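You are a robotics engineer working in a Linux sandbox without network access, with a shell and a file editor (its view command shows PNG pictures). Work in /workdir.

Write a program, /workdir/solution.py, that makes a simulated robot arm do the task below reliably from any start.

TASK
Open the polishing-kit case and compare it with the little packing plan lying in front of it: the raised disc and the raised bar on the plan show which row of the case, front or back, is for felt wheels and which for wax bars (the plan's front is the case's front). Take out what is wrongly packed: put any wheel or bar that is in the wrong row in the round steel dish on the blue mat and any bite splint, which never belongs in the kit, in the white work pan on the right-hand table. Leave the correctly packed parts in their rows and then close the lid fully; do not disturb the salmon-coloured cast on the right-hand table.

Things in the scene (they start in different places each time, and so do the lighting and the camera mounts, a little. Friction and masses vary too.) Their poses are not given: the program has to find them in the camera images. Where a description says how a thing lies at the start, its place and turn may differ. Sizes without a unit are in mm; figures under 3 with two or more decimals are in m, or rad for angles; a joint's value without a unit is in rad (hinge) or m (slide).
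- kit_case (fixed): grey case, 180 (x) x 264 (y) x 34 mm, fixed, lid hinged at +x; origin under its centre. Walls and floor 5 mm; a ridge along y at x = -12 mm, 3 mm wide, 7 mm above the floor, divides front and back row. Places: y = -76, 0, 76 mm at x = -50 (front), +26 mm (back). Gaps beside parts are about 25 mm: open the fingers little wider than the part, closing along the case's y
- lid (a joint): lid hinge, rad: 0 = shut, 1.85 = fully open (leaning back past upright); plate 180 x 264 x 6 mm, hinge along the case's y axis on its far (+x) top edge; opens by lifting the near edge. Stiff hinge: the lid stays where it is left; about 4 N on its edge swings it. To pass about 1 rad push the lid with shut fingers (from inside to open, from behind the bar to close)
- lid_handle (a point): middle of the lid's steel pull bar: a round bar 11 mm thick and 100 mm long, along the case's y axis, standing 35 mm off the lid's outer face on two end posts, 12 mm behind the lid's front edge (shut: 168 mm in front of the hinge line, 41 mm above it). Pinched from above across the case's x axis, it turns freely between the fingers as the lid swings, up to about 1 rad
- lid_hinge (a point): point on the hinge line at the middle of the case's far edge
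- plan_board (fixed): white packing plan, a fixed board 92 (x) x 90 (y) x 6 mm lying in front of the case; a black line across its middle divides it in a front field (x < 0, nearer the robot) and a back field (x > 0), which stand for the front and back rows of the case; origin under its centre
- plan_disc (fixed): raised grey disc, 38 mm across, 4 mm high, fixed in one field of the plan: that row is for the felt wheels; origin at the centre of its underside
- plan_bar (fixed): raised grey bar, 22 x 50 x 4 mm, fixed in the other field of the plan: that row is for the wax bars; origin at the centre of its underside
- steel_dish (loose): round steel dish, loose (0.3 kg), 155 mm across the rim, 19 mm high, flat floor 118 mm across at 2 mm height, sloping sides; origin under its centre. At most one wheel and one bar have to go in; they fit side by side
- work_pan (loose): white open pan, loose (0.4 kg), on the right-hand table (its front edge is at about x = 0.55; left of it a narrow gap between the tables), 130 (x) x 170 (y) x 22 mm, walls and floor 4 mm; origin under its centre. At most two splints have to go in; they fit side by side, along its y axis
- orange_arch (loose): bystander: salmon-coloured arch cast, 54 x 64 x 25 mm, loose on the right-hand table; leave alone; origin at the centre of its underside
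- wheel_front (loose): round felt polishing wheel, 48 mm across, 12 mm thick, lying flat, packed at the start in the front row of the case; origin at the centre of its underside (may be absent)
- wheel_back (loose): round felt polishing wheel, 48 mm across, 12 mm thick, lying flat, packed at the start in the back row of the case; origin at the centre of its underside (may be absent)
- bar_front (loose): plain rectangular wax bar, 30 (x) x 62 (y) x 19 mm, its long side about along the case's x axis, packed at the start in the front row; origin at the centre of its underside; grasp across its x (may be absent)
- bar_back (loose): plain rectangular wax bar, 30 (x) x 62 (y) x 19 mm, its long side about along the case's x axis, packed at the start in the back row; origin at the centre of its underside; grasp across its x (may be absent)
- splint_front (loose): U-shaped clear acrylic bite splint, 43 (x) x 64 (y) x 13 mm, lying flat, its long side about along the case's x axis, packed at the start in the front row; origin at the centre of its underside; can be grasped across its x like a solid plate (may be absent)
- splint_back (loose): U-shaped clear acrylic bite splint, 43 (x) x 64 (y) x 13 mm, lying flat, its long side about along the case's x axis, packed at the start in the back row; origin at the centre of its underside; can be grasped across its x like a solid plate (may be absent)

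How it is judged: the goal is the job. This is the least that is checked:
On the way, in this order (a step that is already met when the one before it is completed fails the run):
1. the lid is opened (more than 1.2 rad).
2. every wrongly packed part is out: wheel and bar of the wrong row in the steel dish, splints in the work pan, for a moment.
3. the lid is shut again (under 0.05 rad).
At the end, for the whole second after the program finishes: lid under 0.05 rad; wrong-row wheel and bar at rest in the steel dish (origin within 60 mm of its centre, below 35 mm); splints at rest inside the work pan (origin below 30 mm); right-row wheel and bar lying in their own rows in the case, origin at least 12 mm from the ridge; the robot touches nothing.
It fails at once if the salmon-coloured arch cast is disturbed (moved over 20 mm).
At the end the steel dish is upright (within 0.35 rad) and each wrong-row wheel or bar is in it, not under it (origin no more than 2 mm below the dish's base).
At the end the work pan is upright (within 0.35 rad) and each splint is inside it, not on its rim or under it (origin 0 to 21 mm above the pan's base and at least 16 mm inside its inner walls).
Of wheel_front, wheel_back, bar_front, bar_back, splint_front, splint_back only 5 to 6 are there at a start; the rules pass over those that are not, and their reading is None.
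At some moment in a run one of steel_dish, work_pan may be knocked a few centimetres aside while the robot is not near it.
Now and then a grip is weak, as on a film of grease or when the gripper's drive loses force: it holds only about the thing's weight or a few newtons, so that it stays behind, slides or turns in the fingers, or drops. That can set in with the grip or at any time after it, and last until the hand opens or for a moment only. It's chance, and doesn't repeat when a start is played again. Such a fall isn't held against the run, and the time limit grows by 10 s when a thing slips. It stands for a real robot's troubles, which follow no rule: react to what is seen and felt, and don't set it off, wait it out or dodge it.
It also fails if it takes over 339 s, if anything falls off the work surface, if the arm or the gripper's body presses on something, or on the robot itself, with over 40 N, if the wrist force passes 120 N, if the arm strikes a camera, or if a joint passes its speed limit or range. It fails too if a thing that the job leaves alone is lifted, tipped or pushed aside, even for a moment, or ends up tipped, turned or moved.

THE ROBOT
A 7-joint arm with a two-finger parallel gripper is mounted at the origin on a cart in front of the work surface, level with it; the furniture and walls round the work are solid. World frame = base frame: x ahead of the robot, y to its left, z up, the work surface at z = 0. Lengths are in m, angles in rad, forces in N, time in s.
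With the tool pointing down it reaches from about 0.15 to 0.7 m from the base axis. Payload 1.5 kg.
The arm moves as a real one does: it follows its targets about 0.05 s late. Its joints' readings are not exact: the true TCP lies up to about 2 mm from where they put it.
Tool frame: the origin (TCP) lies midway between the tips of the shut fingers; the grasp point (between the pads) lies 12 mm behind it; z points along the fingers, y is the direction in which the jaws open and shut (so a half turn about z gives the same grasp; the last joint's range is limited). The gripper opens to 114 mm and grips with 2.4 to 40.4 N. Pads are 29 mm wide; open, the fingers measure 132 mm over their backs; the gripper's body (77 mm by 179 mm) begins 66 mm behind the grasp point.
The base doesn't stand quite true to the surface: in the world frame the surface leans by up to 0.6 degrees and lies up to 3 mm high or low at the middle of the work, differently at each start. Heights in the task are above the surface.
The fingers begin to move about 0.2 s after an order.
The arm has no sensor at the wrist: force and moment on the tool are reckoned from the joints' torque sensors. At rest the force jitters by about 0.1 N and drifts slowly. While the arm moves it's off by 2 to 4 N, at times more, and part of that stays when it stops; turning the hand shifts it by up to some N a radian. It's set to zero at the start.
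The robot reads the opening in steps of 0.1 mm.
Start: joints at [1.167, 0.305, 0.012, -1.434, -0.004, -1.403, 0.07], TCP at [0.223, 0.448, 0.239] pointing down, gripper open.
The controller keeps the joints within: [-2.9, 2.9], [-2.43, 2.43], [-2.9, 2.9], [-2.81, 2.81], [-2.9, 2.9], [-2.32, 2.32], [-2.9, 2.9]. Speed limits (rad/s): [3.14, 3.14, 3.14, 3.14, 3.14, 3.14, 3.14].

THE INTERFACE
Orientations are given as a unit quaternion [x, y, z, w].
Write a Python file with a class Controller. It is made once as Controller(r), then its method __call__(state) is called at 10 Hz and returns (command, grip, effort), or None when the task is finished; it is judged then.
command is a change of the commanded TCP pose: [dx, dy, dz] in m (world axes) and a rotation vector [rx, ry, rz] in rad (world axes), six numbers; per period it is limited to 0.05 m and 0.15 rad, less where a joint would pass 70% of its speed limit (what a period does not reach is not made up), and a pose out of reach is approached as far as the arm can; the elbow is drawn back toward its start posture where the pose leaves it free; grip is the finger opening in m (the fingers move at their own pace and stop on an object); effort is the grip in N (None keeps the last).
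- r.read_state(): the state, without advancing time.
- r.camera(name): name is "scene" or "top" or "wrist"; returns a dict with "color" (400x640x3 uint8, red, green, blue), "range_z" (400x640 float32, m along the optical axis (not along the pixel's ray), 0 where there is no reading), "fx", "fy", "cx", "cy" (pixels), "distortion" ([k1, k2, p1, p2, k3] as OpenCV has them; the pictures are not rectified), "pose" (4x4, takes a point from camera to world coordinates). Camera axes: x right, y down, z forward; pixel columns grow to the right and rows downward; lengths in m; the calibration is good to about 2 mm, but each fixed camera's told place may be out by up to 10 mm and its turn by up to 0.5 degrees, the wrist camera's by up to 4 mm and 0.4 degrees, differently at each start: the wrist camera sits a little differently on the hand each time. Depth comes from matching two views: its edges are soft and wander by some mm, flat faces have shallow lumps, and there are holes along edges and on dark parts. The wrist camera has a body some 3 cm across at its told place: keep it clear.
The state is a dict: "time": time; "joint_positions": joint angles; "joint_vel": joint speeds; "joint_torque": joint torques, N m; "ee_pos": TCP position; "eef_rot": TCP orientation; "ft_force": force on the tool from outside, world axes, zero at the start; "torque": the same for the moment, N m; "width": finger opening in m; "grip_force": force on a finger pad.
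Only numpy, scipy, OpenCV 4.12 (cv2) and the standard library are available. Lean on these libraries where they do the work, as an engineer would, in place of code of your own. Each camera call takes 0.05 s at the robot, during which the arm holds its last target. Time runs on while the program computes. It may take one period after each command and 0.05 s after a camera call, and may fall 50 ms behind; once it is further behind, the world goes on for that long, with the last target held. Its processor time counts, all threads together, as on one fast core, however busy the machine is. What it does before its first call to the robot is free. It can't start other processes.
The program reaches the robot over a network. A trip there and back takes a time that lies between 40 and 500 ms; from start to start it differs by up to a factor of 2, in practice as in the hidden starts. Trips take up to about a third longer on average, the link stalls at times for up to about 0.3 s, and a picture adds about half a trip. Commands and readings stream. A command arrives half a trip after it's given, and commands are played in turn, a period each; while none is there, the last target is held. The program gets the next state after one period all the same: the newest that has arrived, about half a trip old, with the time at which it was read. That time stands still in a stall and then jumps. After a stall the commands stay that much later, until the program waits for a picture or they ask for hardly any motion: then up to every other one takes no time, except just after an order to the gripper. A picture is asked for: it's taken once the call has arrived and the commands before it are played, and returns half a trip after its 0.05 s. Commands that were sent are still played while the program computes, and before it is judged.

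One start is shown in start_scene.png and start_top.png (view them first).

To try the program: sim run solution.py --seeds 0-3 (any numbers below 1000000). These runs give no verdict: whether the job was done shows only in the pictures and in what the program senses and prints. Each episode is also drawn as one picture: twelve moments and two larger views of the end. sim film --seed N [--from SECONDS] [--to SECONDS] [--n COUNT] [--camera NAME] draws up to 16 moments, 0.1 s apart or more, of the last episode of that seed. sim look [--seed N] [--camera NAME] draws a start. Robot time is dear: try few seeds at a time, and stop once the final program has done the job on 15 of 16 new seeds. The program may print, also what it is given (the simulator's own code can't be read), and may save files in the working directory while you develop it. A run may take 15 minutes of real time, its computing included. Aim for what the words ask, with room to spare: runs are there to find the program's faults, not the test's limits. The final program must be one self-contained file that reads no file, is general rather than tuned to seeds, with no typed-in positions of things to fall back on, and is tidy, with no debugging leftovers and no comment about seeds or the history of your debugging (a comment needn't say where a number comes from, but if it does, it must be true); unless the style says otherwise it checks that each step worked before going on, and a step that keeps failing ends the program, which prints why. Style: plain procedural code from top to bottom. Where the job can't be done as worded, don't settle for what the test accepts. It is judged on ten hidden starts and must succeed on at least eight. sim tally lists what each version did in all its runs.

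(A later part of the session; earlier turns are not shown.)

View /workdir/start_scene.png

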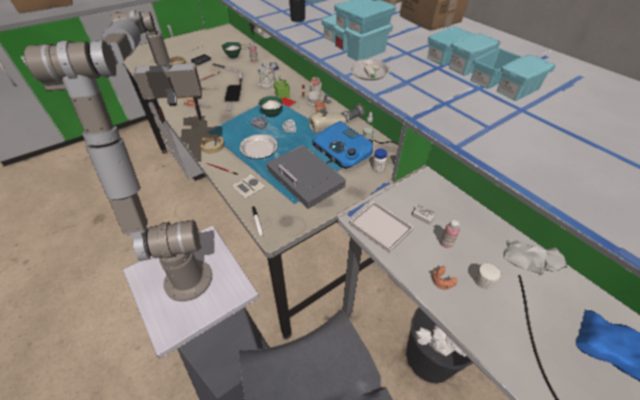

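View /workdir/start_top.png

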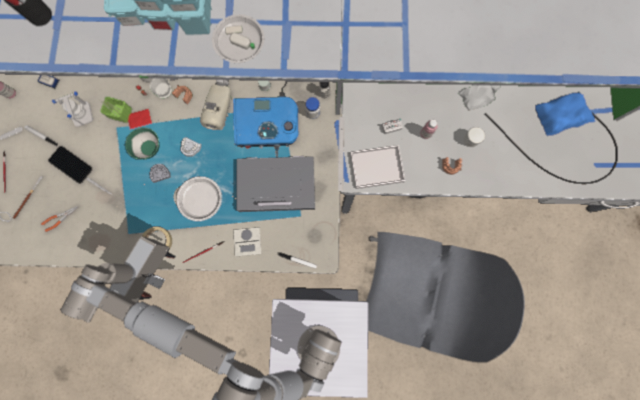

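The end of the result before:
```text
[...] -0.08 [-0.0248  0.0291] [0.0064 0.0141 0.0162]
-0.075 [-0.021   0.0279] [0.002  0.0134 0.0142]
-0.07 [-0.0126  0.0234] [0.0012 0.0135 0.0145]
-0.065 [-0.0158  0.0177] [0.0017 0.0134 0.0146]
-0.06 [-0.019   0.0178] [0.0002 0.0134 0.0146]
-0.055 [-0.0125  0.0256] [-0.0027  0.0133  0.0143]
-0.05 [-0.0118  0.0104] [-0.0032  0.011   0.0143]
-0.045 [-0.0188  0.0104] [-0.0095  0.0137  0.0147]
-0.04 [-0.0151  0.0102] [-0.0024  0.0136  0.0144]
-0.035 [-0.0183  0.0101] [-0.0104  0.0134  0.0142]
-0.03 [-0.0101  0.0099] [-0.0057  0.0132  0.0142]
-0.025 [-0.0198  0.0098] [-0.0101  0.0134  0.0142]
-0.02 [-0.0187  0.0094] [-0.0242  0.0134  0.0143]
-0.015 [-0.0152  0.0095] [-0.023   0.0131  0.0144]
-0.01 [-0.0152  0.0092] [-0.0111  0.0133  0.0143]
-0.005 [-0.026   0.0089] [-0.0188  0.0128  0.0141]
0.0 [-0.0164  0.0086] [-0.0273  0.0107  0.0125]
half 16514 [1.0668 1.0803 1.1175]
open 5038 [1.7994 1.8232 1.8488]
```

```bash
cd /workdir; cat > solution.py <<'E'
"""Check the polishing kit against its packing plan and take out what is wrongly packed.

The job reads from top to bottom in job(). Every step that takes robot time is a generator that
yields one command per period. The top camera gives the rough layout; everything that is touched
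is measured again in the wrist camera's depth picture. Lengths are in m, angles in rad.
"""
from itertools import product
from types import SimpleNamespace

import cv2
import numpy as np
from scipy import ndimage
from scipy.spatial import cKDTree
from scipy.spatial.transform import Rotation

cv2.setNumThreads(1)

# Sizes of the things.
CASE_SIZE, CASE_WALL, CASE_HEIGHT, RIDGE_X = (0.180, 0.264), 0.005, 0.034, -0.012
HINGE = np.array([0.090, 0.0, CASE_HEIGHT])
LID_LENGTH, LID_THICKNESS = 0.180, 0.006
HANDLE, HANDLE_THICKNESS = (0.168, 0.041), 0.011  # along the lid, off its inner face
PLAN_SIZE, PLAN_HEIGHT, PLAN_MARK_TOP = (0.092, 0.090), 0.006, 0.010
PAN_SIZE, PAN_WALL, PAN_HEIGHT = (0.130, 0.170), 0.004, 0.022
DISH_RADIUS, DISH_FLAT, DISH_FLOOR, DISH_HEIGHT = 0.0775, 0.059, 0.002, 0.019
PART_SIZE = {"wheel": (0.048, 0.048), "bar": (0.062, 0.030), "splint": (0.064, 0.043)}

# The hand, in the tool frame.
WIDE = 0.114
GRASP_DEPTH = 0.012
PAD_HALF_WIDTH, FINGER_THICKNESS = 0.0145, 0.010
FINGER_FRONT, PAD_TOP = 0.0135, -0.0494  # x and z of these faces as the wrist camera shows them

# How the job is done.
PERIOD = 0.1
TRIES = 5
LEAN = 0.12  # the hand leans back so that the wrist camera stays clear of the open lid
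CARRY_HEIGHT, VIEW_HEIGHT = 0.08, 0.125
LID_CORNER = np.array([0.085, 0.215, 0.16])  # case frame: here the hand passes the open lid's side
LID_OPEN, LID_SHUT = 1.74, 0.03
BLUR = 0.004  # how far the soft edges of a depth picture reach


class Failure(Exception):
    """A step did not work and cannot be put right."""


def report(arm, text):
    print(f"{arm.state['time']:6.1f} s  {text}")


# ---------------------------------------------------------------- geometry

def frame(x, y, z, yaw):
    matrix = np.eye(4)
    matrix[:3, :3] = Rotation.from_euler("z", yaw).as_matrix()
    matrix[:3, 3] = x, y, z
    return matrix


def origin(f):
    return f[:3, 3]


def yaw_of(f):
    return np.arctan2(f[1, 0], f[0, 0])


def to_world(f, points):
    return np.asarray(points) @ f[:3, :3].T + origin(f)


def to_local(f, points):
    return (np.asarray(points) - origin(f)) @ f[:3, :3]


def local_xyz(f, points):
    return np.moveaxis(to_local(f, points), -1, 0)


def apart(a, b):
    """Horizontal distance between two points."""
    return np.hypot(a[0] - b[0], a[1] - b[1])


def outside(x, y, size):
    """How far (x, y) lies outside a centred rectangle; negative inside it."""
    return np.maximum(np.abs(x) - size[0] / 2, np.abs(y) - size[1] / 2)


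def hand(yaw, lean=LEAN):
    """Fingers down, camera toward yaw, jaws across it, the wrist leaning away from the camera's side."""
    return Rotation.from_euler("ZYX", [yaw, -lean, np.pi])


def lid_axes(angle):
    """Case-frame directions along the lid, from the hinge, and out of its outer face."""
    return np.array([-np.cos(angle), 0, np.sin(angle)]), np.array([np.sin(angle), 0, np.cos(angle)])


def lid_point(angle, along, off):
    forward, normal = lid_axes(angle)
    return HINGE + along * forward + off * normal


# ---------------------------------------------------------------- motion

def tick(arm, step=np.zeros(6)):
    arm.state = yield step, arm.grip, arm.effort


def ease(duration):
    """Fractions of a path, one per period, that start and stop gently."""
    n = int(max(duration, 0.3) / PERIOD) + 1
    return (1 - np.cos(np.pi * np.arange(1, n + 1) / n)) / 2


def follow(arm, poses, stop=None):
    """Stream poses; False if stop(state) cut them short."""
    for pos, rot in poses:
        if stop and stop(arm.state):
            return False
        step = np.r_[pos - arm.pos, (rot * arm.rot.inv()).as_rotvec()]
        arm.pos, arm.rot = pos, rot
        yield from tick(arm, step)
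    return True


def glide(arm, pos, rot=None, speed=0.17, stop=None):
    """Straight move that does not wait for the arm to arrive."""
    start, start_rot = arm.pos, arm.rot
    shift = np.asarray(pos) - start
    turn = np.zeros(3) if rot is None else (rot * start_rot.inv()).as_rotvec()
    shares = ease(max(np.linalg.norm(shift) / speed, np.linalg.norm(turn) / 0.7))
    poses = [(start + s * shift, Rotation.from_rotvec(s * turn) * start_rot) for s in shares]
    return (yield from follow(arm, poses, stop))


def settle(arm, stop=None):
    """Wait until the arm is at rest; True if that is where it was sent."""
    start = last = arm.state["time"]
    calm = 0
    while not (stop and stop(arm.state)):
        yield from tick(arm)
        state = arm.state
        if state["time"] == last:
            continue
        last = state["time"]
        calm = calm + 1 if np.abs(state["joint_vel"]).max() < 0.03 else 0
        there = (np.linalg.norm(state["ee_pos"] - arm.pos) < 0.0018
                 and (Rotation.from_quat(state["eef_rot"]) * arm.rot.inv()).magnitude() < 0.01)
        if calm >= 2 and (there or last - start > 1.5) or last - start > 3:
            return there
    return False


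def arrive(arm, stop=None):
    """End a move in free space, making up what the arm has fallen short."""
    pos, rot = arm.pos, arm.rot
    for _ in range(3):
        if (yield from settle(arm, stop)) or (stop and stop(arm.state)):
            return
        arm.pos, arm.rot = arm.state["ee_pos"], Rotation.from_quat(arm.state["eef_rot"])
        yield from glide(arm, pos, rot, speed=0.05)
    yield from settle(arm)
    if np.linalg.norm(arm.state["ee_pos"] - pos) > 0.005:
        raise Failure(f"the arm cannot reach {pos.round(3)}")


def move(arm, pos, rot=None):
    yield from glide(arm, pos, rot)
    yield from arrive(arm)


def rise(arm, height, stop=None):
    if arm.pos[2] >= height:
        return True
    return (yield from glide(arm, [*arm.pos[:2], height], speed=0.08, stop=stop))


def pressed(arm, limit):
    """A stop condition: the force on the tool has changed by more than limit."""
    rest = arm.state["ft_force"]
    return lambda state: np.linalg.norm(state["ft_force"] - rest) > limit


def lower(arm, height):
    """Go straight down, feeling for contact; False if something was in the way."""
    contact = pressed(arm, 10)
    yield from glide(arm, [*arm.pos[:2], height], speed=0.035, stop=contact)
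    yield from settle(arm, contact)
    if not contact(arm.state):
        return True
    yield from glide(arm, [*arm.pos[:2], arm.state["ee_pos"][2] + 0.002])
    yield from settle(arm)
    return False


def set_fingers(arm, width, effort=None):
    """Move the fingers and wait until they are there or have closed on something."""
    closing = width < arm.state["width"]
    arm.grip, arm.effort = width, effort or arm.effort
    start, done = arm.state["time"], 0
    while done < 2 and arm.state["time"] - start < 2.5:
        yield from tick(arm)
        there = abs(arm.state["width"] - width) < 0.0015
        done = done + 1 if there or (closing and arm.state["grip_force"] > arm.effort / 2) else 0
    return arm.state["width"]


def travel(arm, case, goal, rot, stop=None):
    """Cross the work surface, round the open lid; the right-hand corner is also where the tables meet."""
    sides = []
    for x, y, _ in to_local(case, [arm.pos, goal]):
        beyond = abs(y) > LID_CORNER[1] and (y < 0 or x > 0.05)
        sides.append(np.sign(y) if beyond else 0)
    corners = [LID_CORNER * [1, side, 1] for side in sides if side and sides[0] != sides[1]]
    yield from rise(arm, origin(case)[2] + CARRY_HEIGHT, stop)
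    for corner in corners:
        yield from glide(arm, to_world(case, corner), hand(yaw_of(case)), stop=stop)
    yield from glide(arm, goal, rot, stop=stop)
    yield from arrive(arm, stop)


# ---------------------------------------------------------------- pictures

def cloud(picture):
    """The world point seen in each pixel, NaN where there is no reading."""
    depth = cv2.medianBlur(picture["range_z"], 3)
    v, u = np.indices(depth.shape, dtype=np.float32)
    matrix = np.array([[picture["fx"], 0, picture["cx"]], [0, picture["fy"], picture["cy"]], [0, 0, 1]])
    rays = cv2.undistortPoints(np.dstack([u, v]).reshape(-1, 1, 2), matrix, np.asarray(picture["distortion"]))
    depth = np.where(depth > 0, depth, np.nan)[..., None]
    return to_world(picture["pose"], np.dstack([rays.reshape(*u.shape, 2) * depth, depth]))


def in_tool(points, pos, rot):
    return np.moveaxis((points - pos) @ rot.as_matrix(), -1, 0)


def calibrate_wrist_camera(arm):
    """Find the error in the camera's told place from where it sees the open fingers."""
    x, y, z = in_tool(cloud(arm.r.camera("wrist")), arm.pos, arm.rot)
    half = arm.state["width"] / 2
    along_pads = (z > -0.042) & (z < -0.012)
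    pads = along_pads & (np.abs(x) < 0.007) & (np.abs(np.abs(y) - half) < 0.008)
    middle = (np.median(y[pads & (y < 0)]) + np.median(y[pads & (y > 0)])) / 2
    behind_pad = np.abs(y - middle) - half
    fronts = along_pads & (behind_pad > 0.002) & (behind_pad < 0.007) & (np.abs(x - FINGER_FRONT) < 0.008)
    tops = (behind_pad > 0.0007) & (behind_pad < 0.002) & (np.abs(z - PAD_TOP) < 0.007) & (np.abs(x) < 0.007)
    arm.eye = np.array([FINGER_FRONT - np.median(x[fronts]), -middle, PAD_TOP - np.median(z[tops])])
    if not np.linalg.norm(arm.eye) < 0.01:
        raise Failure("the wrist camera does not see the fingers where they should be")


def look(arm):
    """The wrist camera's points, without the hand and what it holds."""
    picture = arm.r.camera("wrist")
    points = cloud(picture) + arm.rot.apply(arm.eye)
    x, y, z = in_tool(points, arm.pos, arm.rot)
    own = (z < 0.04) & (np.abs(x) < 0.06) & (np.abs(y) < 0.12)
    points[cv2.dilate(own.astype(np.uint8), np.ones((13, 13), np.uint8)) > 0] = np.nan
    return points


def fit_plane(x, y, z, band):
    """(slope in x, slope in y, offset) of the plane that most of the points lie within band of."""
    known = np.isfinite(z)
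    if known.sum() < 50:
        raise Failure("the camera sees no surface where there should be one")
    every = max(1, known.sum() // 20000)
    terms, z = np.c_[x[known], y[known], np.ones(known.sum())][::every], z[known][::every]
    plane = np.array([0, 0, np.median(z)])
    for width in (3 * band, 2 * band, band, band):
        near = np.abs(z - terms @ plane) < width
        plane = np.linalg.lstsq(terms[near], z[near], rcond=None)[0]
    return plane


def above(x, y, z, plane):
    return z - plane[0] * x - plane[1] * y - plane[2]


def raster(x, y, values, reach, cell, unseen):
    """Mean of the values on a square grid about the origin; first index x, second y."""
    known = np.isfinite(x) & np.isfinite(values)
    n = 2 * int(reach / cell) + 1
    grid = dict(bins=n, range=[(-n * cell / 2, n * cell / 2)] * 2)
    count = np.histogram2d(x[known], y[known], **grid)[0]
    total = np.histogram2d(x[known], y[known], weights=values[known], **grid)[0]
    gap, nearest = ndimage.distance_transform_edt(count == 0, return_indices=True)
    return np.where(gap <= 2, (total / np.maximum(count, 1))[tuple(nearest)], unseen).astype(np.float32)


def match(image, cell, shape, reach, yaws):
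    """Slide and turn a shape over a raster; (contrast, x, y, yaw) of its best fit.

    shape(x, y) gives two masks: where the raster should be high, and where low.
    """
    n = int(reach / cell)
    x, y = np.mgrid[-n:n + 1, -n:n + 1] * cell
    fits = []
    for yaw in yaws:
        high, low = shape(np.cos(yaw) * x + np.sin(yaw) * y, np.cos(yaw) * y - np.sin(yaw) * x)
        template = (high / high.sum() - low / low.sum()).astype(np.float32)
        score = cv2.matchTemplate(image, template, cv2.TM_CCORR)
        best = np.unravel_index(score.argmax(), score.shape)
        fits.append((score[best], *((np.array(best) - len(score) // 2) * cell), yaw))
    return max(fits)


def plate_shape(size, band):
    def shape(x, y):
        edge = outside(x, y, size)
        return (edge < 0) & (edge > -band), (edge > 0) & (edge < band)
    return shape


def dish_edge(x, y):
    return np.hypot(x, y) - DISH_RADIUS


def pan_edge(x, y):
    return outside(x, y, PAN_SIZE)


def rim_shape(box):
    def shape(x, y):
        edge = box.edge(x, y)
        beside = np.minimum(np.abs(edge - 0.009), np.abs(edge + box.wall + 0.009))
        return (edge < 0.001) & (edge > -0.006), beside < 0.004
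    return shape


# ---------------------------------------------------------------- finding things

def survey(arm):
    """Rough places of the case, the dish, the pan and the clutter, from the top camera."""
    picture = arm.r.camera("top")
    x, y, z = np.moveaxis(cloud(picture), -1, 0)
    z = np.where((np.hypot(x, y) < 1.0) & (x > 0.15) & (np.abs(z) < 0.15), z, np.nan)
    height = above(x, y, z, fit_plane(x, y, z, 0.005))
    colour = picture["color"].astype(float)
    lid_like = (np.abs(height - 0.04) < 0.015) & (np.ptp(colour, axis=2) < 0.25 * colour.max(axis=2))
    cell, reach = 0.004, 0.9
    score, *place = match(raster(x, y, np.where(np.isfinite(z), lid_like, np.nan), reach, cell, 0), cell,
                          plate_shape(CASE_SIZE, 0.03), 0.21, np.arange(-0.6, 0.61, 0.03))
    if score < 0.55:
        raise Failure("the top camera does not see the case")
    case = frame(place[0], place[1], 0, place[2])

    dish = SimpleNamespace(name="dish", edge=dish_edge, wall=DISH_RADIUS - DISH_FLAT, floor=DISH_FLOOR,
                           turns=np.zeros(1), parts=[])
    pan = SimpleNamespace(name="pan", edge=pan_edge, wall=PAN_WALL, floor=PAN_WALL,
                          turns=np.arange(-0.6, 0.61, 0.03), parts=[])
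    points = np.dstack([x, y, height])
    other = outside(*local_xyz(case, points)[:2], CASE_SIZE) > 0.015
    for box, side in ((dish, y > 0), (pan, y < 0)):
        low = np.where(other & side & (height < 0.03), np.clip(height, -0.01, 0.02), np.nan)
        score, *place = match(raster(x, y, low, reach, cell, np.nanmedian(low)), cell,
                              rim_shape(box), 0.13, box.turns)
        if score < 0.003:
            raise Failure(f"the top camera does not see the {box.name}")
        box.frame = frame(place[0], place[1], 0, place[2] if box is pan else yaw_of(case))
        other &= box.edge(*local_xyz(box.frame, points)[:2]) > 0.015
    raised = cv2.medianBlur(np.nan_to_num(height).astype(np.float32), 5) > 0.012
    return SimpleNamespace(case=case, dish=dish, pan=pan, plan=None, parts=[],
                           clutter=cKDTree(points[other & raised][:, :2]))


def measure_case(points, rough):
    """The case's frame, from the outline of its shut lid."""
    x, y, z = local_xyz(rough, points)
    plane = fit_plane(x, y, np.where(outside(x, y, CASE_SIZE) < -0.03, z, np.nan), 0.002)
    height = above(x, y, z, plane)
    on_lid = np.where(height < 0.008, height > -0.006, np.nan)
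    score, dx, dy, yaw = match(raster(x, y, on_lid, 0.2, 0.001, 0.5), 0.001,
                               plate_shape(CASE_SIZE, 0.01), 0.165, np.arange(-0.08, 0.081, 0.005))
    if score < 0.5:
        raise Failure("the wrist camera does not see the shut case")
    return rough @ frame(dx, dy, plane[2] - CASE_HEIGHT - LID_THICKNESS, yaw)


def measure_plan(points, case):
    """The plan's frame, and the row (-1 front, 1 back) that it gives to wheels and to bars."""
    front = case @ frame(-0.21, 0, 0, 0)
    x, y, z = local_xyz(front, points)
    z = np.where((x < 0.11) & (np.hypot(x, y) < 0.3) & (np.abs(z) < 0.03), z, np.nan)
    height = above(x, y, z, fit_plane(x, y, z, 0.002))
    on_board = np.where(np.isfinite(height), np.abs(height - PLAN_HEIGHT - 0.002) < 0.0045, np.nan)
    score, dx, dy, yaw = match(raster(x, y, on_board, 0.28, 0.002, 0), 0.002,
                               plate_shape(PLAN_SIZE, 0.015), 0.09, np.arange(-0.75, 0.76, 0.03))
    if score < 0.6:
        raise Failure("the packing plan is not seen in front of the case")
    plan = front @ frame(dx, dy, 0, yaw)
    x, y, _ = local_xyz(plan, points)
    edge = outside(x, y, PLAN_SIZE)
    marks = (edge < 0) & (height > np.nanpercentile(height[edge < -0.003], 30) + 0.0022)
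    stretch = {}
    for row in (-1, 1):
        field = marks & (row * x > 0)
        if field.sum() < 200:
            raise Failure("a field of the packing plan shows no mark")
        stretch[row] = y[field].std() / x[field].std()
    wheels, bars = sorted(stretch, key=stretch.get)
    if not stretch[wheels] < 1.45 < stretch[bars]:
        raise Failure("the disc and the bar on the packing plan cannot be told apart")
    return plan, {"wheel": wheels, "bar": bars}


def measure_lid(points, case, eye):
    """The lid's angle: the one whose face, on the side of the eye, holds the most points."""
    seen = to_local(case, points[::3, ::3]) - HINGE
    seen = seen[(np.abs(seen[..., 1]) < 0.12) & (seen[..., 2] > -0.003)]
    eye = to_local(case, eye) - HINGE
    angles, votes = np.arange(-0.04, 1.95, 0.005), []
    for angle in angles:
        forward, normal = lid_axes(angle)
        off = seen @ normal - (LID_THICKNESS if eye @ normal > 0 else 0)
        along = seen @ forward
        votes.append(np.exp(-(off[(along > 0.04) & (along < LID_LENGTH)] / 0.002) ** 2).sum())
    if max(votes) < 30:
        raise Failure("the lid is not seen")
    return angles[np.argmax(votes)]


def measure_box(points, box):
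    """Bring the place of the dish or pan, and of the parts in it, up to date; False if it is not seen."""
    x, y, z = local_xyz(box.frame, points)
    z = np.where((np.hypot(x, y) < 0.22) & (np.abs(z) < 0.04), z, np.nan)
    height = above(x, y, z, fit_plane(x, y, z, 0.003))
    low = np.where(height < 0.028, np.clip(height, 0, 0.02), np.nan)
    score, dx, dy, yaw = match(raster(x, y, low, 0.24, 0.002, 0.003), 0.002, rim_shape(box), 0.13, box.turns)
    if score < 0.007:
        return False
    found = box.frame @ frame(dx, dy, 0, yaw)
    x, y, z = local_xyz(found, points)
    found[2, 3] += np.nanpercentile(z[box.edge(x, y) < -box.wall - BLUR], 25) - box.floor
    for part in box.parts:
        part.frame = found @ np.linalg.inv(box.frame) @ part.frame
    box.frame = found
    return True


def furniture_height(points, scene):
    """Height over the surface of the case, plan, dish or pan at each point, their edges widened."""
    x, y, _ = local_xyz(scene.case, points)
    edge = outside(x, y, CASE_SIZE)
    floor = CASE_WALL + 0.003 * (np.abs(x - RIDGE_X) < BLUR)
    height = np.select([edge < -CASE_WALL - BLUR, edge < BLUR], [floor, CASE_HEIGHT], 0)
    height[outside(*local_xyz(scene.plan, points)[:2], PLAN_SIZE) < BLUR] = PLAN_MARK_TOP
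    edge = pan_edge(*local_xyz(scene.pan.frame, points)[:2])
    pan = np.select([edge < -PAN_WALL - BLUR, edge < BLUR], [PAN_WALL, PAN_HEIGHT], 0)
    edge = dish_edge(*local_xyz(scene.dish.frame, points)[:2])
    slope = np.interp(edge, [-scene.dish.wall - BLUR, -2 * BLUR], [DISH_FLOOR, DISH_HEIGHT])
    return np.maximum.reduce([height, pan, np.where(edge < BLUR, slope + 0.001, 0)])


def describe(blob, around):
    """The part whose upper side the points of blob show, or None; around is what lies next to it."""
    centre = blob.mean(axis=0)
    x, y, z = (blob - centre).T
    face = np.ones(len(blob), bool)
    for _ in range(4):
        plane = np.linalg.lstsq(np.c_[x, y, np.ones(len(x))][face], z[face], rcond=None)[0]
        face = above(x, y, z, plane) > -0.002
    flat = np.c_[x, y][face].astype(np.float32)
    hull = cv2.convexHull(flat)[:, 0]
    hollow = (cKDTree(flat).query(hull.mean(axis=0), 20)[0].max() > 0.008)
    sides = np.roll(hull, 1, axis=0) - hull
    if not hollow:
        sides = np.diff(cv2.boxPoints(cv2.minAreaRect(hull)), axis=0)
    longest = sides[np.linalg.norm(sides, axis=1).argmax()]
    axes = frame(0, 0, 0, np.arctan2(longest[1], longest[0]))
    low, high = np.percentile(flat @ axes[:2, :2], [0.3, 99.7], axis=0)
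    size = high - low
    kind = "splint" if hollow else "wheel" if size[1] > 0.74 * size[0] else "bar"
    error = size - PART_SIZE[kind]
    if error.max() > 0.007 or error[0] < -0.011 or error[1] < -0.014:
        return None
    middle = axes[:2, :2] @ (low + high) / 2
    top = centre[2] + plane @ [*middle, 1]
    return SimpleNamespace(kind=kind, size=size, frame=frame(*(centre[:2] + middle), top, yaw_of(axes)),
                           slope=np.hypot(*plane[:2]), floor=np.nanpercentile(around[:, 2], 30))


def find_parts(points, scene, beneath=()):
    """All parts that stand out from the furniture and from the known parts beneath."""
    x, y, z = local_xyz(scene.case, points)
    lid = (x > HINGE[0] - CASE_WALL) & (np.abs(y) < CASE_SIZE[1] / 2 + BLUR) & (z > CASE_HEIGHT)
    z = np.where(~lid & (z > -0.02) & (z < 0.09), z, np.nan) - furniture_height(points, scene)
    raised = above(x, y, z, fit_plane(x, y, z, 0.002)) > 0.006
    for part in beneath:
        x, y, z = local_xyz(part.frame, points)
        raised &= (outside(x, y, part.size) > 0.003) | (z > 0.005)
    raised[raised] = scene.clutter.query(points[raised][:, :2], distance_upper_bound=0.012)[0] > 0.012
    labels, _ = ndimage.label(ndimage.binary_opening(raised, np.ones((3, 3))))
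    parts = []
    for label in np.flatnonzero(np.bincount(labels.ravel()) > 300)[1:]:
        blob = labels == label
        ring = (cv2.dilate(blob.astype(np.uint8), np.ones((31, 31), np.uint8)) > 0) & ~blob
        parts.append(describe(points[blob], points[ring]))
    return [part for part in parts if part]


def same_part(a, b):
    shift = origin(a.frame) - origin(b.frame)
    return a.kind == b.kind and np.hypot(*shift[:2]) < 0.02 and abs(shift[2]) < 0.006


def in_case(part, case):
    return outside(*local_xyz(case, origin(part.frame))[:2], CASE_SIZE) < 0


def row_of(part, case):
    return np.sign(to_local(case, origin(part.frame))[0] - RIDGE_X)


def lies_in(part, box):
    x, y, z = to_local(box.frame, origin(part.frame))
    if box.name == "dish":
        return np.hypot(x, y) < 0.048 and z < 0.04
    return pan_edge(x, y) < -PAN_WALL - 0.019 and z < 0.033 and part.slope < 0.25


# ---------------------------------------------------------------- choosing where the hand goes

def obstacles(points, case, centre, height):
    """One point per small cell for all that reaches above height near centre, the open lid included."""
    near = points[(points[..., 2] > height) & (np.linalg.norm(points[..., :2] - centre[:2], axis=-1) < 0.17)]
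    cell = np.where(np.linalg.norm(near[:, :2] - centre[:2], axis=1) < 0.07, 0.003, 0.008)
    near = near[np.unique(np.round(near / cell[:, None]).astype(int) @ [1, 2000, 4000000], return_index=True)[1]]
    lid = [lid_point(LID_OPEN, along, 0) + [0, y, 0]
           for along, y in product(np.linspace(0, LID_LENGTH, 13), np.linspace(-0.5, 0.5, 19) * CASE_SIZE[1])]
    return np.vstack([near, to_world(case, lid)])


def clearance(points, tool, opening):
    """Least room left to fingers, body and camera when the leaning hand comes down to the frame tool."""
    x, y, z = local_xyz(tool, points)
    across = np.abs(y) - (opening + FINGER_THICKNESS) / 2
    fingers = outside(x + LEAN * z, across, (2 * PAD_HALF_WIDTH, FINGER_THICKNESS))
    body = np.maximum(outside(x + 0.013, y, (0.085, 0.179)), 0.072 - z)
    camera = np.maximum(outside(x - 0.055, y + 0.025, (0.03, 0.03)), 0.155 - z)
    return min(fingers[z > -0.001].min(initial=1), body.min() - 0.004, camera.min() - 0.004)


def plan_grasp(points, part, case):
    """(tool frame, opening, the part's extent along and across the pads) with the most room round it."""
    centre = origin(part.frame)
    tip = max(part.floor + 0.0045, centre[2] - GRASP_DEPTH)
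    x, y, z = local_xyz(part.frame, points)
    edge = np.hypot(x, y) - part.size.mean() / 2 if part.kind == "wheel" else outside(x, y, part.size)
    own = (edge < BLUR) & (z < 0.004 + 0.035 * part.slope)
    others = obstacles(points[~own], case, centre, tip - 0.001)
    if part.kind == "wheel":
        grips = [(turn, np.array(PART_SIZE["wheel"]), 0) for turn in np.arange(-6, 7) * np.pi / 12]
    else:
        aligned = (yaw_of(part.frame) - yaw_of(case)) % np.pi
        grips = [(aligned + k * np.pi / 2, part.size[::-1] if k % 2 else part.size, k % 2) for k in range(-3, 2)]
    choices = []
    for (turn, extent, lengthwise), spare, slide in product(grips, (0.014, 0.008), (0, -0.008, 0.008)):
        if abs(turn) < 1.8:
            tool = frame(*centre[:2], tip, yaw_of(case) + turn) @ frame(slide, 0, 0, 0)
            room = min(clearance(others, tool, extent[1] + spare), spare / 2, 0.005)
            merit = room - 0.001 * abs(turn) - 0.2 * abs(slide) - 0.002 * lengthwise
            choices.append((merit, room, tool, extent[1] + spare, extent))
    _, room, *grasp = max(choices, key=lambda choice: choice[0])
    if room < -0.002:
        raise Failure(f"there is no room for the fingers beside the {part.kind}")
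    return grasp


def plan_release(points, box, case, extent, hang, opening):
    """Tool frame for setting a part down in the dish or pan, off the middle to leave room for another."""
    floor = origin(box.frame)[2] + box.floor
    grid = np.mgrid[-0.09:0.09:0.004, -0.09:0.09:0.004].reshape(2, -1).T
    grid = np.c_[grid, np.full(len(grid), 0.015)]
    edge = box.edge(grid[:, 0], grid[:, 1]) + box.wall
    taken = to_world(box.frame, grid[(edge > 0.002) & (edge < 0.008)])
    grid = to_world(box.frame, grid)
    for part in box.parts:
        taken = np.vstack([taken, grid[outside(*local_xyz(part.frame, grid)[:2], part.size) < 0]])
    tip = floor + hang + 0.004
    others = np.vstack([taken, obstacles(points, case, origin(box.frame), tip)])
    choices = []
    for dx, dy in product(np.arange(-0.024, 0.025, 0.008), np.arange(-0.04, 0.041, 0.004)):
        tool = box.frame @ frame(dx, dy, tip - origin(box.frame)[2], 0)
        room = outside(*local_xyz(tool, taken)[:2], extent).min()
        if box.edge(dx, dy) < -0.04:
            room = min(room, clearance(others, tool, opening) + 0.004, 0.008 if box.name == "dish" else 0.014)
            choices.append((room + (0 if box.parts else 0.1 * dy) - 0.02 * abs(dx) - 0.01 * abs(dy), tool))
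    return max(choices, key=lambda choice: choice[0])[1]


# ---------------------------------------------------------------- the lid

def see_lid(arm, case):
    arm.grip = WIDE
    yield from move(arm, to_world(case, [-0.06, 0, 0.24]), hand(yaw_of(case), 0.35))
    angle = measure_lid(look(arm), case, arm.pos + arm.rot.apply([0.075, 0, -0.165]))
    report(arm, f"the lid stands at {angle:.2f} rad")
    return angle


def pull_lid(arm, case, angle):
    """Pinch the handle from above and swing the lid up as far as that grip allows."""
    def pinch_point(a):
        return to_world(case, lid_point(a, *HANDLE) - [0, 0, GRASP_DEPTH])

    arm.grip = 0.03
    yield from move(arm, pinch_point(angle) + [0, 0, 0.04], hand(yaw_of(case) + np.pi / 2, 0))
    if (yield from lower(arm, pinch_point(angle)[2])):
        width = yield from set_fingers(arm, 0, 25)
        if abs(width - HANDLE_THICKNESS) < 0.004:
            strained = pressed(arm, 30)
            arc = [(pinch_point(angle + s * (1 - angle)), arm.rot) for s in ease(3.5 * (1 - angle))]
            yield from follow(arm, arc, lambda state: state["width"] < HANDLE_THICKNESS / 2 or strained(state))
            yield from settle(arm)
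        if arm.state["width"] < HANDLE_THICKNESS / 2:
            report(arm, "the handle is not in the fingers")
        yield from set_fingers(arm, 0.024)
    yield from rise(arm, origin(case)[2] + 0.245)


def push_lid_open(arm, case, angle):
    """Push the half-open lid from inside with shut fingers until it leans back."""
    height = 0.175
    edge = lid_point(angle, LID_LENGTH, 0)
    start = np.array([edge[0] - 0.04, 0, min(edge[2] - 0.03, height)])
    end = np.array([HINGE[0] + (height - HINGE[2]) * np.tan(1.83 - np.pi / 2) - PAD_HALF_WIDTH, 0, height])
    arm.grip = 0
    yield from glide(arm, to_world(case, [start[0], 0, 0.24]), hand(yaw_of(case)))
    yield from set_fingers(arm, 0)
    yield from move(arm, to_world(case, start))
    blocked = pressed(arm, 25)
    yield from glide(arm, to_world(case, [max(start[0], 0.03), 0, height]), speed=0.07, stop=blocked)
    yield from glide(arm, to_world(case, end), speed=0.06, stop=blocked)
    yield from settle(arm, blocked)
    yield from glide(arm, arm.pos - 0.04 * case[:3, 0])


def push_lid_shut(arm, case, angle):
    """Push the lid's outer face, beside the handle, with shut fingers all the way down."""
    lean = 0.35
    side = np.array([0, -0.09 * np.sign(origin(case) @ case[:3, 1]), 0])

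    def push_point(a):
        return to_world(case, lid_point(a, 0.152, LID_THICKNESS + PAD_HALF_WIDTH * np.sin(a + lean)) + side)

    first, last = angle + np.interp(angle, [1.2, 1.85], [0.15, 0.28]), -0.012
    arm.grip = 0
    yield from glide(arm, [*push_point(first)[:2], origin(case)[2] + 0.245], hand(yaw_of(case), lean))
    yield from set_fingers(arm, 0)
    yield from move(arm, push_point(first))
    blocked = pressed(arm, 25)
    for a, b, rate in ((first, 0.1, 0.45), (0.1, last, 0.08)):
        yield from follow(arm, [(push_point(a + s * (b - a)), arm.rot) for s in ease((a - b) / rate)], blocked)
    yield from settle(arm, blocked)
    yield from rise(arm, arm.pos[2] + 0.06)


def open_lid(arm, case):
    angle = 0
    for _ in range(TRIES + 1):
        yield from (pull_lid if angle < 0.8 else push_lid_open)(arm, case, angle)
        angle = yield from see_lid(arm, case)
        if angle > LID_OPEN:
            return angle
    raise Failure("the lid does not open")


def shut_lid(arm, case, angle):
    yield from rise(arm, origin(case)[2] + 0.245)
    for _ in range(TRIES):
        yield from push_lid_shut(arm, case, angle)
        angle = yield from see_lid(arm, case)
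        if angle < LID_SHUT:
            return
    raise Failure("the lid does not shut")


# ---------------------------------------------------------------- the parts

def view(arm, scene, spot, height=VIEW_HEIGHT):
    """Look down on a spot with the fingers out of the way."""
    x, y, _ = to_local(scene.case, spot) - [0.05, 0, 0]
    if abs(y) < LID_CORNER[1]:
        x = min(x, 0.04)
    yield from rise(arm, origin(scene.case)[2] + CARRY_HEIGHT)
    arm.grip = WIDE
    yield from travel(arm, scene.case, to_world(scene.case, [x, y, height]), hand(yaw_of(scene.case)))
    yield from set_fingers(arm, WIDE)
    points = look(arm)
    for box in (scene.dish, scene.pan):
        if apart(origin(box.frame), spot) < 0.13:
            measure_box(points, box)
    return points


def see_case(arm, scene):
    """The parts that lie in the open case."""
    points = yield from view(arm, scene, to_world(scene.case, [-0.03, 0, 0]), 0.15)
    return [part for part in find_parts(points, scene) if in_case(part, scene.case)]


def locate(arm, scene, part):
    """Find a part again at or round the place where it was last; returns the points it was seen in."""
    others = [other for other in scene.parts if other is not part]
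    last = origin(part.frame).copy()
    for offset in ((0, 0), (-0.1, 0), (0.1, 0), (0, 0.17), (0, -0.17), (-0.13, 0.17), (-0.13, -0.17)):
        spot = last + [*offset, 0]
        for _ in range(3):
            points = yield from view(arm, scene, spot)
            for beneath in ((), others):
                found = [new for new in find_parts(points, scene, beneath)
                         if new.kind == part.kind and not any(same_part(new, other) for other in others)]
                if found:
                    break
            else:
                break
            nearest = min(found, key=lambda new: apart(origin(new.frame), spot))
            if apart(origin(nearest.frame), spot) < 0.035:
                vars(part).update(vars(nearest))
                return points
            spot = origin(nearest.frame)
    raise Failure(f"the {part.kind} is lost: it is not seen round {last[:2].round(2)}")


def transfer(arm, scene, part, box, points):
    """One try at carrying a part to the dish or pan; part.frame is left where the hand let go of it."""
    tool, opening, extent = plan_grasp(points, part, scene.case)
    arm.grip = opening
    yield from glide(arm, [*origin(tool)[:2], arm.pos[2] - 0.02], hand(yaw_of(tool)))
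    yield from move(arm, [*origin(tool)[:2], origin(tool)[2] + 0.04])
    yield from set_fingers(arm, opening)
    if not (yield from lower(arm, origin(tool)[2])):
        report(arm, f"the fingers met something beside the {part.kind}")
        return
    width = yield from set_fingers(arm, 0, 15)
    if abs(width - extent[1]) > 0.008:
        report(arm, f"the fingers closed to {width * 1000:.0f} mm, which is not the {part.kind}")
        yield from set_fingers(arm, opening)
        return

    def dropped(state):
        if state["width"] > width / 2:
            part.frame[:2, 3] = state["ee_pos"][:2]
        return state["width"] <= width / 2

    for _ in range(TRIES):
        expected = origin(box.frame).copy()
        yield from travel(arm, scene.case, to_world(box.frame, [-0.02, 0, 0.11]), hand(yaw_of(box.frame)), dropped)
        if dropped(arm.state):
            break
        points = look(arm)
        if measure_box(points, box) and apart(origin(box.frame), expected) < 0.03:
            break
    else:
        raise Failure(f"the {box.name} is not seen where it was")
    if not dropped(arm.state):
        hang = origin(tool)[2] - part.floor
        spot = origin(plan_release(points, box, scene.case, extent, hang, width + 0.008))
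        yield from glide(arm, spot + [0, 0, 0.04], hand(yaw_of(box.frame)), stop=dropped)
        yield from arrive(arm, dropped)
    if dropped(arm.state):
        report(arm, f"the {part.kind} has slipped from the fingers")
        return
    yield from lower(arm, spot[2])
    part.frame[:2, 3] = spot[:2]
    yield from set_fingers(arm, max(width, arm.state["width"]) + 0.008)


def take_out(arm, scene, part):
    box = scene.pan if part.kind == "splint" else scene.dish
    points = yield from locate(arm, scene, part)
    for _ in range(TRIES):
        yield from transfer(arm, scene, part, box, points)
        points = yield from locate(arm, scene, part)
        if lies_in(part, box):
            box.parts.append(part)
            report(arm, f"the {part.kind} lies in the {box.name}")
            return
    raise Failure(f"the {part.kind} could not be put in the {box.name}")


# ---------------------------------------------------------------- the job

def job(arm):
    calibrate_wrist_camera(arm)
    scene = survey(arm)

    yield from move(arm, to_world(scene.case, [-0.29, 0.03, 0.21]), hand(yaw_of(scene.case), 0.27))
    scene.plan, rows = measure_plan(look(arm), scene.case)
    report(arm, f"the plan puts the wheels in the {'front' if rows['wheel'] < 0 else 'back'} row")
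    yield from move(arm, to_world(scene.case, [-0.07, 0, 0.21]), hand(yaw_of(scene.case), 0.2))
    case = scene.case = measure_case(look(arm), scene.case)

    angle = yield from open_lid(arm, case)

    def is_right(part):
        return row_of(part, case) == rows.get(part.kind)

    for _ in range(TRIES):
        scene.parts = yield from see_case(arm, scene)
        if 5 <= len(scene.parts) <= 6:
            break
    else:
        raise Failure(f"{len(scene.parts)} parts are seen in the case, not five or six")
    right = sorted(part.kind for part in scene.parts if is_right(part))
    wrong = sorted((part for part in scene.parts if not is_right(part)), key=lambda part: part.kind == "splint")
    report(arm, f"to stay: {', '.join(right)}; to go: {', '.join(part.kind for part in wrong)}")

    for part in wrong:
        yield from take_out(arm, scene, part)

    for _ in range(TRIES):
        left = yield from see_case(arm, scene)
        if sorted(part.kind for part in left) == right and all(map(is_right, left)):
            break
    else:
        raise Failure("what is left in the case does not agree with the plan")

    yield from shut_lid(arm, case, angle)
    report(arm, "done")


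class Controller:
    def __init__(self, r):
        state = r.read_state()
        self.arm = SimpleNamespace(r=r, state=state, pos=state["ee_pos"], rot=Rotation.from_quat(state["eef_rot"]),
                                   grip=WIDE, effort=15, eye=np.zeros(3))
        self.steps = None

    def __call__(self, state):
        try:
            if self.steps is None:
                self.steps = job(self.arm)
                return next(self.steps)
            return self.steps.send(state)
        except StopIteration:
            return None
        except Failure as failure:
            report(self.arm, f"stopped: {failure}")
            return None
E
cd dev; cat > off1.py <<'E'
import sys;sys.path.insert(0,'..')
import solution as S
from solution import *
import pickle,glob,time
np.set_printoptions(precision=4,suppress=True,linewidth=150)
m0=S.match
def m(*a):
    r=m0(*a);print('    match',np.array(r));return r
S.match=m
def mk(pics,s,eye=np.zeros(3)):
    return SimpleNamespace(r=SimpleNamespace(camera=lambda n:pics[n]),state=s,pos=s['ee_pos'],rot=Rotation.from_quat(s['eef_rot']),eye=eye)
for f in sorted(glob.glob('d_*.pkl')):
    d=pickle.load(open(f,'rb'));a=mk(d,d['state']);calibrate_wrist_camera(a);print(a.eye);t=time.time();sc=survey(a);print(time.time()-t)
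P,L=pickle.load(open(glob.glob('e_*.pkl')[0],'rb'));D={n:(p,s) for n,p,s in P}
a=mk({'wrist':D['cal'][0],'top':D['top'][0]},D['cal'][1]);calibrate_wrist_camera(a);eye=a.eye;print(eye);sc=survey(a)
def lk(n):return look(mk({'wrist':D[n][0]},D[n][1],eye))
sc.plan,rows=measure_plan(lk('plan'),sc.case);print(rows,origin(sc.plan))
sc.case=measure_case(lk('case0'),sc.case);print(origin(sc.case),yaw_of(sc.case))
for n in('case0','shut','half','open'):print(n,measure_lid(lk(n),sc.case,D[n][0]['pose'][:3,3]))
print(measure_box(lk('dish'),sc.dish),origin(sc.dish.frame),measure_box(lk('pan'),sc.pan),origin(sc.pan.frame))
for n in('open','open2','open3','dish','pan'):
    t=time.time();pts=lk(n);ps=find_parts(pts,sc);print(n,time.time()-t)
    for p in ps:
        print('  ',p.kind,to_local(sc.case,origin(p.frame)),p.size,'%.2f %.2f %.4f'%(yaw_of(p.frame)-yaw_of(sc.case),p.slope,origin(p.frame)[2]-p.floor))
        if n=='open2':
            t=time.time();tool,o,e=plan_grasp(pts,p,sc.case);print('      grasp',to_local(sc.case,origin(tool)),yaw_of(tool)-yaw_of(sc.case),o,time.time()-t)
for n,b,es in(('dish',sc.dish,[(.062,.03),(.048,.048)]),('dish',sc.dish,[(.048,.048),(.062,.03)]),('pan',sc.pan,[(.064,.043)]*2)):
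    b.parts=[]
    for e in es:
        t=time.time();tool=plan_release(lk(n),b,sc.case,e,.005,e[1]+.008);print(n,e,to_local(b.frame,origin(tool)),time.time()-t);b.parts.append(SimpleNamespace(frame=tool,size=e))
E
python3 off1.py
```

```text
[0.0009 0.0029 0.0012]
    match [0.8557 0.504  0.228  0.15  ]
    match [0.0084 0.468  0.484  0.    ]
    match [ 0.0054  0.62   -0.18    0.    ]
0.7485380172729492
[ 0.0016 -0.0015  0.0018]
    match [ 0.8429  0.524   0.156  -0.15  ]
    match [0.011 0.488 0.464 0.   ]
    match [ 0.0054  0.636  -0.172   0.09  ]
0.5093717575073242
[ 0.0025 -0.0009 -0.0006]
    match [ 0.8486  0.52    0.2    -0.15  ]
    match [0.009 0.48  0.48  0.   ]
    match [ 0.0058  0.636  -0.232   0.18  ]
0.5028841495513916
[-0.0004 -0.001   0.0014]
    match [0.84  0.508 0.16  0.03 ]
    match [0.0098 0.5    0.404  0.    ]
    match [ 0.0046  0.624  -0.184  -0.12  ]
0.6079063415527344
[-0.0015 -0.0004 -0.0024]
    match [ 0.8435  0.54    0.168  -0.12  ]
    match [0.0102 0.476  0.464  0.    ]
    match [ 0.0055  0.628  -0.2     0.06  ]
0.5185019969940186
[-0.0034 -0.0013 -0.0012]
    match [ 0.8399  0.528   0.176  -0.06  ]
    match [0.0087 0.508  0.428  0.    ]
    match [ 0.0052  0.62   -0.256   0.12  ]
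0.3921842575073242
[ 0.0016 -0.0016  0.0018]
    match [ 0.8444  0.528   0.156  -0.15  ]
    match [0.0099 0.484  0.464  0.    ]
    match [ 0.0052  0.64   -0.176   0.06  ]
    match [ 0.8899 -0.002   0.078   0.27  ]
{'wheel': -1, 'bar': 1} [0.33   0.2648 0.    ]
    match [ 0.6916 -0.013  -0.001   0.    ]
[0.515  0.157  0.0068] -0.1499999999999995
case0 -2.0816681711721685e-17
shut 0.004999999999999977
half 1.0299999999999994
open 1.829999999999999
    match [ 0.0147 -0.072  -0.006   0.    ]
    match [ 0.0114 -0.012   0.008   0.    ]
True [0.4119 0.4688 0.0074] True [ 0.6275 -0.1687  0.0009]
open 0.3664515018463135
   splint [ 0.0253 -0.001   0.015 ] [0.0592 0.0401] 0.02 0.01 0.0114
   bar [0.0238 0.0774 0.0227] [0.0574 0.0279] -0.01 0.02 0.0182
   bar [-0.0484  0.0006  0.0222] [0.0578 0.0261] 0.00 0.01 0.0180
   splint [-0.0502  0.0769  0.016 ] [0.0583 0.0419] -0.01 0.01 0.0110
   wheel [-0.0498 -0.0779  0.0151] [0.043  0.0421] 1.68 0.01 0.0120
open2 0.15920209884643555
   bar [0.0246 0.077  0.0227] [0.0575 0.0276] 0.00 0.02 0.0182
      grasp [0.0246 0.077  0.0107] 9.691119193980247e-05 0.04163746519070939 0.0421147346496582
   splint [ 0.0259 -0.0012  0.015 ] [0.0581 0.0407] 0.04 0.01 0.0114
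      grasp [ 0.0259 -0.0012  0.0081] 0.03743917644023845 0.05471844278112992 0.04366421699523926
   bar [-0.0479 -0.0002  0.0223] [0.0583 0.0261] 0.01 0.01 0.0181
      grasp [-0.0479 -0.0002  0.0103] 0.011395627260207708 0.040137301264393375 0.03987288475036621
   splint [-0.0497  0.0758  0.0162] [0.0585 0.0401] -0.02 0.02 0.0113
      grasp [-0.0497  0.0758  0.0094] -0.02288489639759117 0.05411282814891411 0.040346384048461914
   wheel [-0.0475 -0.0785  0.0151] [0.0425 0.041 ] -1.34 0.02 0.0120
      grasp [-0.0475 -0.0785  0.0076] 2.7755575615628914e-17 0.062 0.05106472969055176
open3 0.17713713645935059
   bar [0.0253 0.0773 0.0224] [0.0586 0.0267] -0.03 0.01 0.0183
   splint [ 0.0253 -0.0012  0.0148] [0.0601 0.0403] -0.01 0.01 0.0116
   wheel [-0.0482 -0.0788  0.0148] [0.0443 0.0441] 0.94 0.01 0.0120
dish 0.19488120079040527
   bar [0.025  0.078  0.0215] [0.0594 0.0284] -0.04 0.02 0.0183
   splint [-0.0483  0.0758  0.015 ] [0.0589 0.0389] 0.04 0.02 0.0113
   bar [-0.0484  0.0063  0.0211] [0.0574 0.0186] 0.08 0.06 0.0177
pan 0.1551220417022705
dish (0.062, 0.03) [0.    0.024 0.011] 0.11382699012756348
dish (0.048, 0.048) [-0.    -0.016  0.011] 0.10607671737670898
dish (0.048, 0.048) [-0.     0.02   0.011] 0.11797332763671875
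dish (0.062, 0.03) [ 0.    -0.032  0.011] 0.11396479606628418
pan (0.064, 0.043) [0.    0.032 0.013] 0.10398554801940918
pan (0.064, 0.043) [-0.    -0.032  0.013] 0.09149932861328125
```

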